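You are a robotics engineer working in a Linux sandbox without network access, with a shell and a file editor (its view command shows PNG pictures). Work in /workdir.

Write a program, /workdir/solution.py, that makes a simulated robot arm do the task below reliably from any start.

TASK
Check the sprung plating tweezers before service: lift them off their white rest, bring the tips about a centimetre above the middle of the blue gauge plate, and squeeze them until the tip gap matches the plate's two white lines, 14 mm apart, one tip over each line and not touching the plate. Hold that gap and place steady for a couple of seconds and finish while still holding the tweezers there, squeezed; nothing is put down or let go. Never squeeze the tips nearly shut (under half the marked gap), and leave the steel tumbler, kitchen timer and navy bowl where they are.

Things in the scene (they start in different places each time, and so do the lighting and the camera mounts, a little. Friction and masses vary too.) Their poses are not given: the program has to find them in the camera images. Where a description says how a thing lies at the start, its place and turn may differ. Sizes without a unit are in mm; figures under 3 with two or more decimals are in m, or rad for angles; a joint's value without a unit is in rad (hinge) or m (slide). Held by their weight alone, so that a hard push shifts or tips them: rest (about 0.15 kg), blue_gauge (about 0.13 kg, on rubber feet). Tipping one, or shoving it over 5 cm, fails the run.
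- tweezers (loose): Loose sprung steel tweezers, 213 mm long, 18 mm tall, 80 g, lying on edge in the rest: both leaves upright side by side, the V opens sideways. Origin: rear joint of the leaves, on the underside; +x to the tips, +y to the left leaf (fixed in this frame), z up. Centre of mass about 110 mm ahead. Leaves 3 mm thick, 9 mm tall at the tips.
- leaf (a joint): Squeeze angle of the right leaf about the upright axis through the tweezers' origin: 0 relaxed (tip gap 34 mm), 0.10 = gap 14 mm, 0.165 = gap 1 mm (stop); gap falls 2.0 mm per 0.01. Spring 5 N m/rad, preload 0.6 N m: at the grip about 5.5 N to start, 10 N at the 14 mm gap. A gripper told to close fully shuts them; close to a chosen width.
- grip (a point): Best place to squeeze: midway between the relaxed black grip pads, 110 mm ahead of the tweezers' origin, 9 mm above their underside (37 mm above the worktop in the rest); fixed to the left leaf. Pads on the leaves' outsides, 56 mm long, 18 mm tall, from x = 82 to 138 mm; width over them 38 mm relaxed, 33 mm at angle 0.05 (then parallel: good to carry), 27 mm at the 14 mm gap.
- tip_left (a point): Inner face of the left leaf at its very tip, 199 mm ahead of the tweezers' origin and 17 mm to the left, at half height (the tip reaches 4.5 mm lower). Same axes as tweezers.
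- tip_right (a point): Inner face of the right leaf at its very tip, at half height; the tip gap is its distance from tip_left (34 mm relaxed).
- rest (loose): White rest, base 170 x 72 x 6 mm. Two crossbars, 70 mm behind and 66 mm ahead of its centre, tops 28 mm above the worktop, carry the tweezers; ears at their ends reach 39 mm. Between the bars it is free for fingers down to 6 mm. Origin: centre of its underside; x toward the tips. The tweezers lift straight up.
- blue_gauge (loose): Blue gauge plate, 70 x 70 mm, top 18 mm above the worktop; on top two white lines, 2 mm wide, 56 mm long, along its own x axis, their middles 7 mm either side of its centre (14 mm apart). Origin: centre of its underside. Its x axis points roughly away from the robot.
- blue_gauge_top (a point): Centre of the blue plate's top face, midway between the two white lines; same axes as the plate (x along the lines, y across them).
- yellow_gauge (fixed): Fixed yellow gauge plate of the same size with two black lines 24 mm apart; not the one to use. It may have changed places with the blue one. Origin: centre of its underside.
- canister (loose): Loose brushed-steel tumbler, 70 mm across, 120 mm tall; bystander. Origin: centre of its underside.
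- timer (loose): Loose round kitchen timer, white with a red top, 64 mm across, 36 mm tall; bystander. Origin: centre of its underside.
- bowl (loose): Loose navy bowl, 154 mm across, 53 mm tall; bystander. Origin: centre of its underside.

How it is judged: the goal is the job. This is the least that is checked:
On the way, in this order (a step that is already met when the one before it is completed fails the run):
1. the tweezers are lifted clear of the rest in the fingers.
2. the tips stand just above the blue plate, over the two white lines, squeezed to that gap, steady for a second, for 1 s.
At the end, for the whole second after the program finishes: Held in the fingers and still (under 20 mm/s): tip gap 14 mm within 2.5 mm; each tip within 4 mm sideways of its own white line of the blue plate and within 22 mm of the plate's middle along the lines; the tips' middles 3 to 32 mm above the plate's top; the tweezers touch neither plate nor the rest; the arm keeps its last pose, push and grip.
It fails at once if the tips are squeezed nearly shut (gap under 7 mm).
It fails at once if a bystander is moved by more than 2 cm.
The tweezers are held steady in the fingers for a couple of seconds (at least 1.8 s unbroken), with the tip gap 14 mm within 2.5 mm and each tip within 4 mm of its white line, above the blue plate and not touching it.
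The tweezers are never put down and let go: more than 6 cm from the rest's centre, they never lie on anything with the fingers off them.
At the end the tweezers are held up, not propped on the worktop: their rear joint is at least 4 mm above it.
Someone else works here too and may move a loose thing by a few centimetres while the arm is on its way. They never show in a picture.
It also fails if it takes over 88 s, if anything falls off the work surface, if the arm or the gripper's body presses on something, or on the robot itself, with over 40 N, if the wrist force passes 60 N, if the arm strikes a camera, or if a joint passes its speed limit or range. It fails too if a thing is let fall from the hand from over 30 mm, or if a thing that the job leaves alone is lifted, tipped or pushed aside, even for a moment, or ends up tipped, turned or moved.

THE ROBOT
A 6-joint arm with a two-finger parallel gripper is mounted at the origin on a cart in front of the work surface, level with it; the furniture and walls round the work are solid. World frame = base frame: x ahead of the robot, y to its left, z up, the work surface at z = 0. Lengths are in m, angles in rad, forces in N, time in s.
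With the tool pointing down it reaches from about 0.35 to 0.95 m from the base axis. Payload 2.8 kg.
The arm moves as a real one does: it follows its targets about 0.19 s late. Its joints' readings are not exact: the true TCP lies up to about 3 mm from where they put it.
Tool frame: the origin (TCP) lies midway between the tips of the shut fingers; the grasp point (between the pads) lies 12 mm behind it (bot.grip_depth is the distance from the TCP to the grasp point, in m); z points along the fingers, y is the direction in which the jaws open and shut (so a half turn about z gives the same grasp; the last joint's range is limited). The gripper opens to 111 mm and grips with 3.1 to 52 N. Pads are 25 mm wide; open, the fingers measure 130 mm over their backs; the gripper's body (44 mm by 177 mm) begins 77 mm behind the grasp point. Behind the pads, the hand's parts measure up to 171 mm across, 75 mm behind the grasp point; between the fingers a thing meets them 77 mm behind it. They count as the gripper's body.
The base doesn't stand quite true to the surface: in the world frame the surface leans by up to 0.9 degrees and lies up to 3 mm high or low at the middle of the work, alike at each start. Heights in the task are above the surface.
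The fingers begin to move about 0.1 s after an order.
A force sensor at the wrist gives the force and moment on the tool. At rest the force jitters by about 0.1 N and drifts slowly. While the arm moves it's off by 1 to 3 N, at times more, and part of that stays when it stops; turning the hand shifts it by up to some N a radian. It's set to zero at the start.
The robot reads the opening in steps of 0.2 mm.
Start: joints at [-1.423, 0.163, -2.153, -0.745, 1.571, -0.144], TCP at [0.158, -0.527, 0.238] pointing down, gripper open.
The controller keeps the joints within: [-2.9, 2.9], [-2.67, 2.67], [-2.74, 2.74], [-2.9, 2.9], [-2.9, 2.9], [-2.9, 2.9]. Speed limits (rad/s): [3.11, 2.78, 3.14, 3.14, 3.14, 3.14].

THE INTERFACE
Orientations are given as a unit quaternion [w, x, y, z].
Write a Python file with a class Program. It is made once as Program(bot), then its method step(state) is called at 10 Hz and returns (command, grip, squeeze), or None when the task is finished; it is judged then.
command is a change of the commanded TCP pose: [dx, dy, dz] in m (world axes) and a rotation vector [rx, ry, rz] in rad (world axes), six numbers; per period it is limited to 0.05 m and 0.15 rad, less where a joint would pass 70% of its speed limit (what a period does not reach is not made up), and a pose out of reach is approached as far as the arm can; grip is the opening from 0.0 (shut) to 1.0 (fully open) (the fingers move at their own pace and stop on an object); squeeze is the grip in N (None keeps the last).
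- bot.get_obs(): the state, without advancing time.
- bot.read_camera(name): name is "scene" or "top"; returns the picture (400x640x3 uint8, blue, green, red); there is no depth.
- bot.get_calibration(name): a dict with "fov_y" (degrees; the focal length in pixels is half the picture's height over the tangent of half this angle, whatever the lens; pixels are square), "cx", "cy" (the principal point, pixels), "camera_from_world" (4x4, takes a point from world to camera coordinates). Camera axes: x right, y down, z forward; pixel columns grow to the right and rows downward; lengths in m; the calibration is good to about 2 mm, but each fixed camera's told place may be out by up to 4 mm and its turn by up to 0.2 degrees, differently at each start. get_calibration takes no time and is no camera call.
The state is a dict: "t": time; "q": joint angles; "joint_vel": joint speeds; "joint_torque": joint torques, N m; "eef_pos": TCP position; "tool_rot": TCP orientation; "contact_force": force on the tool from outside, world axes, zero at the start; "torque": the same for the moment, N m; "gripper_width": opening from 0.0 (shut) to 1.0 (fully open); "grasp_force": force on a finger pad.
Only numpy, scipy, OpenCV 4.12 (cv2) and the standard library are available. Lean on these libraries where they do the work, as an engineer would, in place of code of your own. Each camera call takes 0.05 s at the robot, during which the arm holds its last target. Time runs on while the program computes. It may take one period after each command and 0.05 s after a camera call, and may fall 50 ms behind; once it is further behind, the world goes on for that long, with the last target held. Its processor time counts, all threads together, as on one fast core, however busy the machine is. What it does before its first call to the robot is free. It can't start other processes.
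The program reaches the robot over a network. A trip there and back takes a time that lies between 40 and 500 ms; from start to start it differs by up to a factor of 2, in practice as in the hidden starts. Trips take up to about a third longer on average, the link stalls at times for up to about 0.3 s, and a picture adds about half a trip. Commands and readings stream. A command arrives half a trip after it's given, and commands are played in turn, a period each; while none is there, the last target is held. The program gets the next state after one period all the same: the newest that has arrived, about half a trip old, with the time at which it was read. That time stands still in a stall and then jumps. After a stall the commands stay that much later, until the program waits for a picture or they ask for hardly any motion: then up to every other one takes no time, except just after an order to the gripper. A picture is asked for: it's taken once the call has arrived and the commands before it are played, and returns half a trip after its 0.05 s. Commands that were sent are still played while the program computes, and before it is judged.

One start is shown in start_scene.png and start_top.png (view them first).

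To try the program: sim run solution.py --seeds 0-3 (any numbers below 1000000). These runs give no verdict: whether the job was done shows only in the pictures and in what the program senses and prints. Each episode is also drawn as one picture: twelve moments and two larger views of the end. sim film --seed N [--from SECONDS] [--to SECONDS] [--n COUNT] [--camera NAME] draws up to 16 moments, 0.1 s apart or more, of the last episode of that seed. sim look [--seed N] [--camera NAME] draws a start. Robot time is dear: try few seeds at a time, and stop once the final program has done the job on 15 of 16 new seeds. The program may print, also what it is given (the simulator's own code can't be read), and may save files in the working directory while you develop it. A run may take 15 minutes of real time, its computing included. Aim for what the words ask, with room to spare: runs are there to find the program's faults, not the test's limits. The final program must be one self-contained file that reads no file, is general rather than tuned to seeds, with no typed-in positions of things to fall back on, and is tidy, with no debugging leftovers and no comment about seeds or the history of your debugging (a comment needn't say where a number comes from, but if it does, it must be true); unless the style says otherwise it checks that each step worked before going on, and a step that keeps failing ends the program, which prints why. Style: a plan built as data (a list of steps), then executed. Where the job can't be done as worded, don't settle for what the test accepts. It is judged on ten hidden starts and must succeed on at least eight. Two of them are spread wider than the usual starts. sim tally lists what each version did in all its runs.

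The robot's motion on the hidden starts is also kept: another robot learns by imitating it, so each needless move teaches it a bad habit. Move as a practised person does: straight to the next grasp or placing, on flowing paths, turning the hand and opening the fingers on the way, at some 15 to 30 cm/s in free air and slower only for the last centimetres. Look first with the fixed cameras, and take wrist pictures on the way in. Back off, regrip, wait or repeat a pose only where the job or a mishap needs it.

View /workdir/start_scene.png

View /workdir/start_top.png

```bash
cd /workdir; ls -la; sim --help; sim run --help; sim film --help; sim look --help; nproc; python3 -c "import numpy, scipy, cv2; print(numpy.__version__, scipy.__version__, cv2.__version__)"
```

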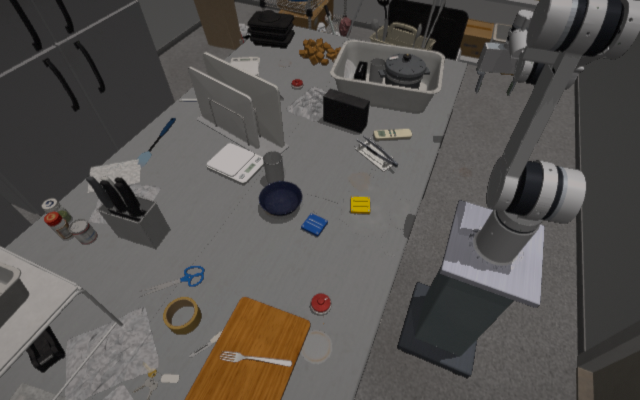

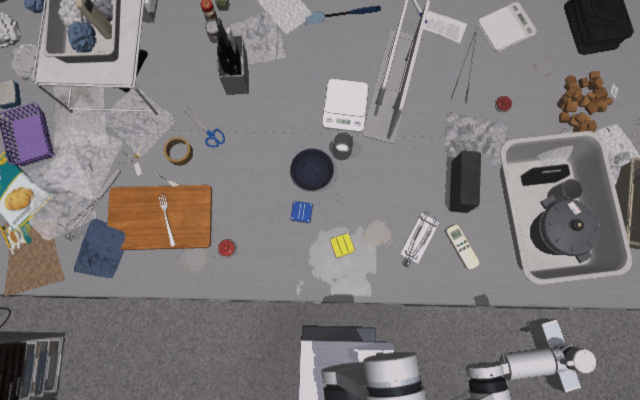

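```text
total 704
drwxr-xr-x  3 agent agent   4096 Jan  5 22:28 .
drwxr-xr-x 23 root  root    4096 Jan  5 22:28 ..
drwxr-xr-x  2 agent agent   4096 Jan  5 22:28 pics
-rw-r--r--  1 agent agent 309485 Jan  1  1970 start_scene.png
-rw-r--r--  1 agent agent 393804 Jan  1  1970 start_top.png
usage: sim [-h] {run,look,film,tally} ...

positional arguments:
  {run,look,film,tally}

options:
  -h, --help            show this help message and exit
usage: sim run [-h] [--seeds SEEDS] [--film] program

positional arguments:
  program

options:
  -h, --help     show this help message and exit
  --seeds SEEDS
  --film
usage: sim film [-h] [--seed SEED] [--from START] [--to STOP] [--n N]
                [--camera CAMERA]

options:
  -h, --help       show this help message and exit
  --seed SEED
  --from START
  --to STOP
  --n N
  --camera CAMERA
usage: sim look [-h] [--seed SEED] [--camera CAMERA]

options:
  -h, --help       show this help message and exit
  --seed SEED
  --camera CAMERA
4
2.3.5 1.16.1 4.12.0
```

```bash
cd /workdir; mkdir -p data; cat > probe.py <<'E'
import numpy as np, cv2, pickle, time, os
class Program:
    def __init__(s, bot):
        s.bot=bot
    def step(s, st):
        b=s.bot
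        d={'st':st,'cal':{n:b.get_calibration(n) for n in('top','scene')},'im':{'top':[], 'scene':[]}}
        for i in range(2):
            for n in ('top','scene'):
                d['im'][n].append(b.read_camera(n)); print(b.get_obs()['t'])
        print(st,d['cal'],b.grip_depth, [a for a in dir(b) if not a.startswith('_')])
        f='/workdir/data/p_%d.pkl'%time.time_ns()
        pickle.dump(d,open(f,'wb')); print(f)
        return None
E
time sim run probe.py --seeds 0-3; sim look --seed 5; ls pics data
```

```bash
cd /workdir; python3 -c "
import cv2,numpy as np
a=cv2.imread('start_top.png')[180:290,280:460];b=cv2.imread('start_scene.png')[130:240,260:440]
cv2.imwrite('z.png',cv2.resize(np.vstack([a,b]),None,fx=6,fy=6,interpolation=cv2.INTER_CUBIC))"
```

View /workdir/z.png

```text
seed 0: ran (3.55 s)
  peaks (forces smoothed over 0.04 s; joint_speed as a share of its limit): {'wrist_N': 0.02, 'joint_speed': 0.0}
  printed:
    0.4083
    0.9667
    1.5333
    2.0833
    {'t': 0.0, 'q': array([-1.42343267,  0.16306332, -2.15377784, -0.74448124,  1.57079559,
           -0.14447482]), 'joint_vel': array([ 0.00156493, -0.00101573, -0.00317901, -0.00112455, -0.00272837,
           -0.00015651]), 'joint_torque': array([ 1.49195857e-01, -3.00775675e+01,  2.24612161e+01, -4.37174311e+00,
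            1.08267359e-02,  1.67309598e-03]), 'eef_pos': array([ 0.15813482, -0.52632709,  0.23786791]), 'tool_rot': array([-5.51750710e-04,  8.02406587e-01, -5.96777227e-01, -5.53869611e-04]), 'contact_force': array([0., 0., 0.]), 'torque': array([-8.48443154e-05, -1.19378662e-03,  7.22133944e-04]), 'grasp_force': 0.0, 'gripper_width': 0.9998377793799567} {'top': {'fov_y': 44.68540469394837, 'cx': 325.4782499863177, 'cy': 206.7232592995006, 'camera_from_world': array([[-1.40004430e-03, -9.99992934e-01, -3.48876044e-03,
             1.06075089e-01],
           [-9.79511472e-01,  2.07393262e-03, -2.01377690e-01,
             6.20643908e-01],
           [ 2.01383503e-01,  3.13534319e-03, -9.79507455e-01,
             1.61545391e+00],
           [ 0.00000000e+00,  0.00000000e+00,  0.00000000e+00,
             1.00000000e+00]])}, 'scene': {'fov_y': 57.42964826572285, 'cx': 324.46124663237225, 'cy': 199.28280916307665, 'camera_from_world': array([[-0.92446591, -0.38114441, -0.00957745,  0.57564723],
           [-0.28454084,  0.70643845, -0.64805959,  0.14680247],
           [ 0.25377017, -0.59638382, -0.76152941,  1.21353091],
           [ 0.        ,  0.        ,  0.        ,  1.        ]])}} 0.0115 ['PlanningError', 'get_calibration', 'get_obs', 'grip_depth', 'read_camera']
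    /workdir/data/p_1799188161496218994.pkl
seed 1: ran (3.58 s)
  peaks (forces smoothed over 0.04 s; joint_speed as a share of its limit): {'wrist_N': 0.02, 'joint_speed': 0.0}
  printed:
    0.3833
    0.9333
    1.525
    2.1083
    {'t': 0.0, 'q': array([-1.4233979 ,  0.16309519, -2.15382634, -0.74451586,  1.57080541,
           -0.14438283]), 'joint_vel': array([-6.63890994e-04,  5.55428035e-04, -2.70363733e-03,  8.27121542e-05,
            3.47372622e-03,  2.65574566e-03]), 'joint_torque': array([ 1.50071329e-01, -3.00828615e+01,  2.24632143e+01, -4.37114356e+00,
            1.52879489e-02,  3.81776416e-03]), 'eef_pos': array([ 0.15815293, -0.52630477,  0.23783505]), 'tool_rot': array([-5.71347126e-04,  8.02389498e-01, -5.96800173e-01, -5.66637959e-04]), 'contact_force': array([0., 0., 0.]), 'torque': array([0.01383667, 0.00922391, 0.00521381]), 'grasp_force': 0.0, 'gripper_width': 0.9998377793799567} {'top': {'fov_y': 44.68540469394837, 'cx': 325.4782499863177, 'cy': 206.7232592995006, 'camera_from_world': array([[-1.90468374e-02, -9.99815666e-01, -2.41903931e-03,
             9.78257849e-02],
           [-9.83030708e-01,  1.91684813e-02, -1.82436828e-01,
             5.89451254e-01],
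           [ 1.82449568e-01, -1.09685467e-03, -9.83214601e-01,
             1.62422185e+00],
           [ 0.00000000e+00,  0.00000000e+00,  0.00000000e+00,
             1.00000000e+00]])}, 'scene': {'fov_y': 57.42964826572285, 'cx': 324.46124663237225, 'cy': 199.28280916307665, 'camera_from_world': array([[-0.90320693, -0.42919471,  0.00302445,  0.61889251],
           [-0.32967391,  0.68922655, -0.6451991 ,  0.16605058],
           [ 0.27483151, -0.58374538, -0.76400849,  1.20947989],
           [ 0.        ,  0.        ,  0.        ,  1.        ]])}} 0.0115 ['PlanningError', 'get_calibration', 'get_obs', 'grip_depth', 'read_camera']
    /workdir/data/p_1799188161313390265.pkl
seed 2: ran (3.26 s)
  peaks (forces smoothed over 0.04 s; joint_speed as a share of its limit): {'wrist_N': 0.02, 'joint_speed': 0.0}
  printed:
    0.3417
    0.825
    1.3083
    1.8167
    {'t': 0.0, 'q': array([-1.42335108,  0.16309638, -2.15380397, -0.74448448,  1.57076758,
           -0.14435493]), 'joint_vel': array([-0.00106582, -0.00145688,  0.00209823,  0.00137974,  0.00191201,
           -0.00252644]), 'joint_torque': array([ 1.49210360e-01, -3.00864202e+01,  2.24610583e+01, -4.37182360e+00,
            1.11930613e-02, -2.84987281e-03]), 'eef_pos': array([ 0.15816935, -0.52630178,  0.23783819]), 'tool_rot': array([-5.61527247e-04,  8.02395146e-01, -5.96792571e-01, -5.83627214e-04]), 'contact_force': array([0., 0., 0.]), 'torque': array([-0.00021241,  0.00201017,  0.00151585]), 'grasp_force': 0.0, 'gripper_width': 0.9998377793799567} {'top': {'fov_y': 44.68540469394837, 'cx': 325.4782499863177, 'cy': 206.7232592995006, 'camera_from_world': array([[-0.02524139, -0.99961099, -0.01186333,  0.1089146 ],
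           [-0.98007945,  0.02708322, -0.19675055,  0.60282339],
           [ 0.19699531,  0.00666075, -0.9803818 ,  1.64382844],
           [ 0.        ,  0.        ,  0.        ,  1.        ]])}, 'scene': {'fov_y': 57.42964826572285, 'cx': 324.46124663237225, 'cy': 199.28280916307665, 'camera_from_world': array([[-0.90725391, -0.42050788,  0.00796658,  0.58166138],
           [-0.32603061,  0.69119888, -0.64494042,  0.17434734],
           [ 0.26569604, -0.58772207, -0.76419133,  1.21380886],
           [ 0.        ,  0.        ,  0.        ,  1.        ]])}} 0.0115 ['PlanningError', 'get_calibration', 'get_obs', 'grip_depth', 'read_camera']
    /workdir/data/p_1799188160993969934.pkl
seed 3: ran (3.67 s)
  peaks (forces smoothed over 0.04 s; joint_speed as a share of its limit): {'wrist_N': 0.02, 'joint_speed': 0.0}
  printed:
    0.4083
    1.0
    1.5917
    2.1917
    {'t': 0.0, 'q': array([-1.42338481,  0.16309012, -2.15383871, -0.74448843,  1.57085222,
           -0.14440116]), 'joint_vel': array([-0.0015966 ,  0.00159764,  0.00040136,  0.00202132, -0.00067765,
           -0.00176955]), 'joint_torque': array([ 1.45831392e-01, -3.00923991e+01,  2.24601488e+01, -4.36729430e+00,
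            1.30981533e-02, -5.20722173e-04]), 'eef_pos': array([ 0.15816881, -0.52628935,  0.23782592]), 'tool_rot': array([-6.00180783e-04,  8.02398846e-01, -5.96787579e-01, -5.62407396e-04]), 'contact_force': array([0., 0., 0.]), 'torque': array([-0.01089284,  0.00170612,  0.00830389]), 'grasp_force': 0.0, 'gripper_width': 0.9998377793799567} {'top': {'fov_y': 44.68540469394837, 'cx': 325.4782499863177, 'cy': 206.7232592995006, 'camera_from_world': array([[-0.01240467, -0.99987685, -0.0096127 ,  0.10119386],
           [-0.98214731,  0.01398821, -0.18759262,  0.60286263],
           [ 0.18770398,  0.00711406, -0.98219988,  1.64183097],
           [ 0.        ,  0.        ,  0.        ,  1.        ]])}, 'scene': {'fov_y': 57.42964826572285, 'cx': 324.46124663237225, 'cy': 199.28280916307665, 'camera_from_world': array([[-0.9007782 , -0.43379035,  0.02060516,  0.59083146],
           [-0.34394759,  0.68364176, -0.64368781,  0.18212167],
           [ 0.26513901, -0.58690704, -0.76501074,  1.22145559],
           [ 0.        ,  0.        ,  0.        ,  1.        ]])}} 0.0115 ['PlanningError', 'get_calibration', 'get_obs', 'grip_depth', 'read_camera']
    /workdir/data/p_1799188161417526088.pkl
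4 run
picture: /workdir/pics/look_1.png
data:
p_1799188160993969934.pkl
p_1799188161313390265.pkl
p_1799188161417526088.pkl
p_1799188161496218994.pkl

pics:
look_1.png

real	0m7.703s
user	0m0.020s
sys	0m0.004s
```

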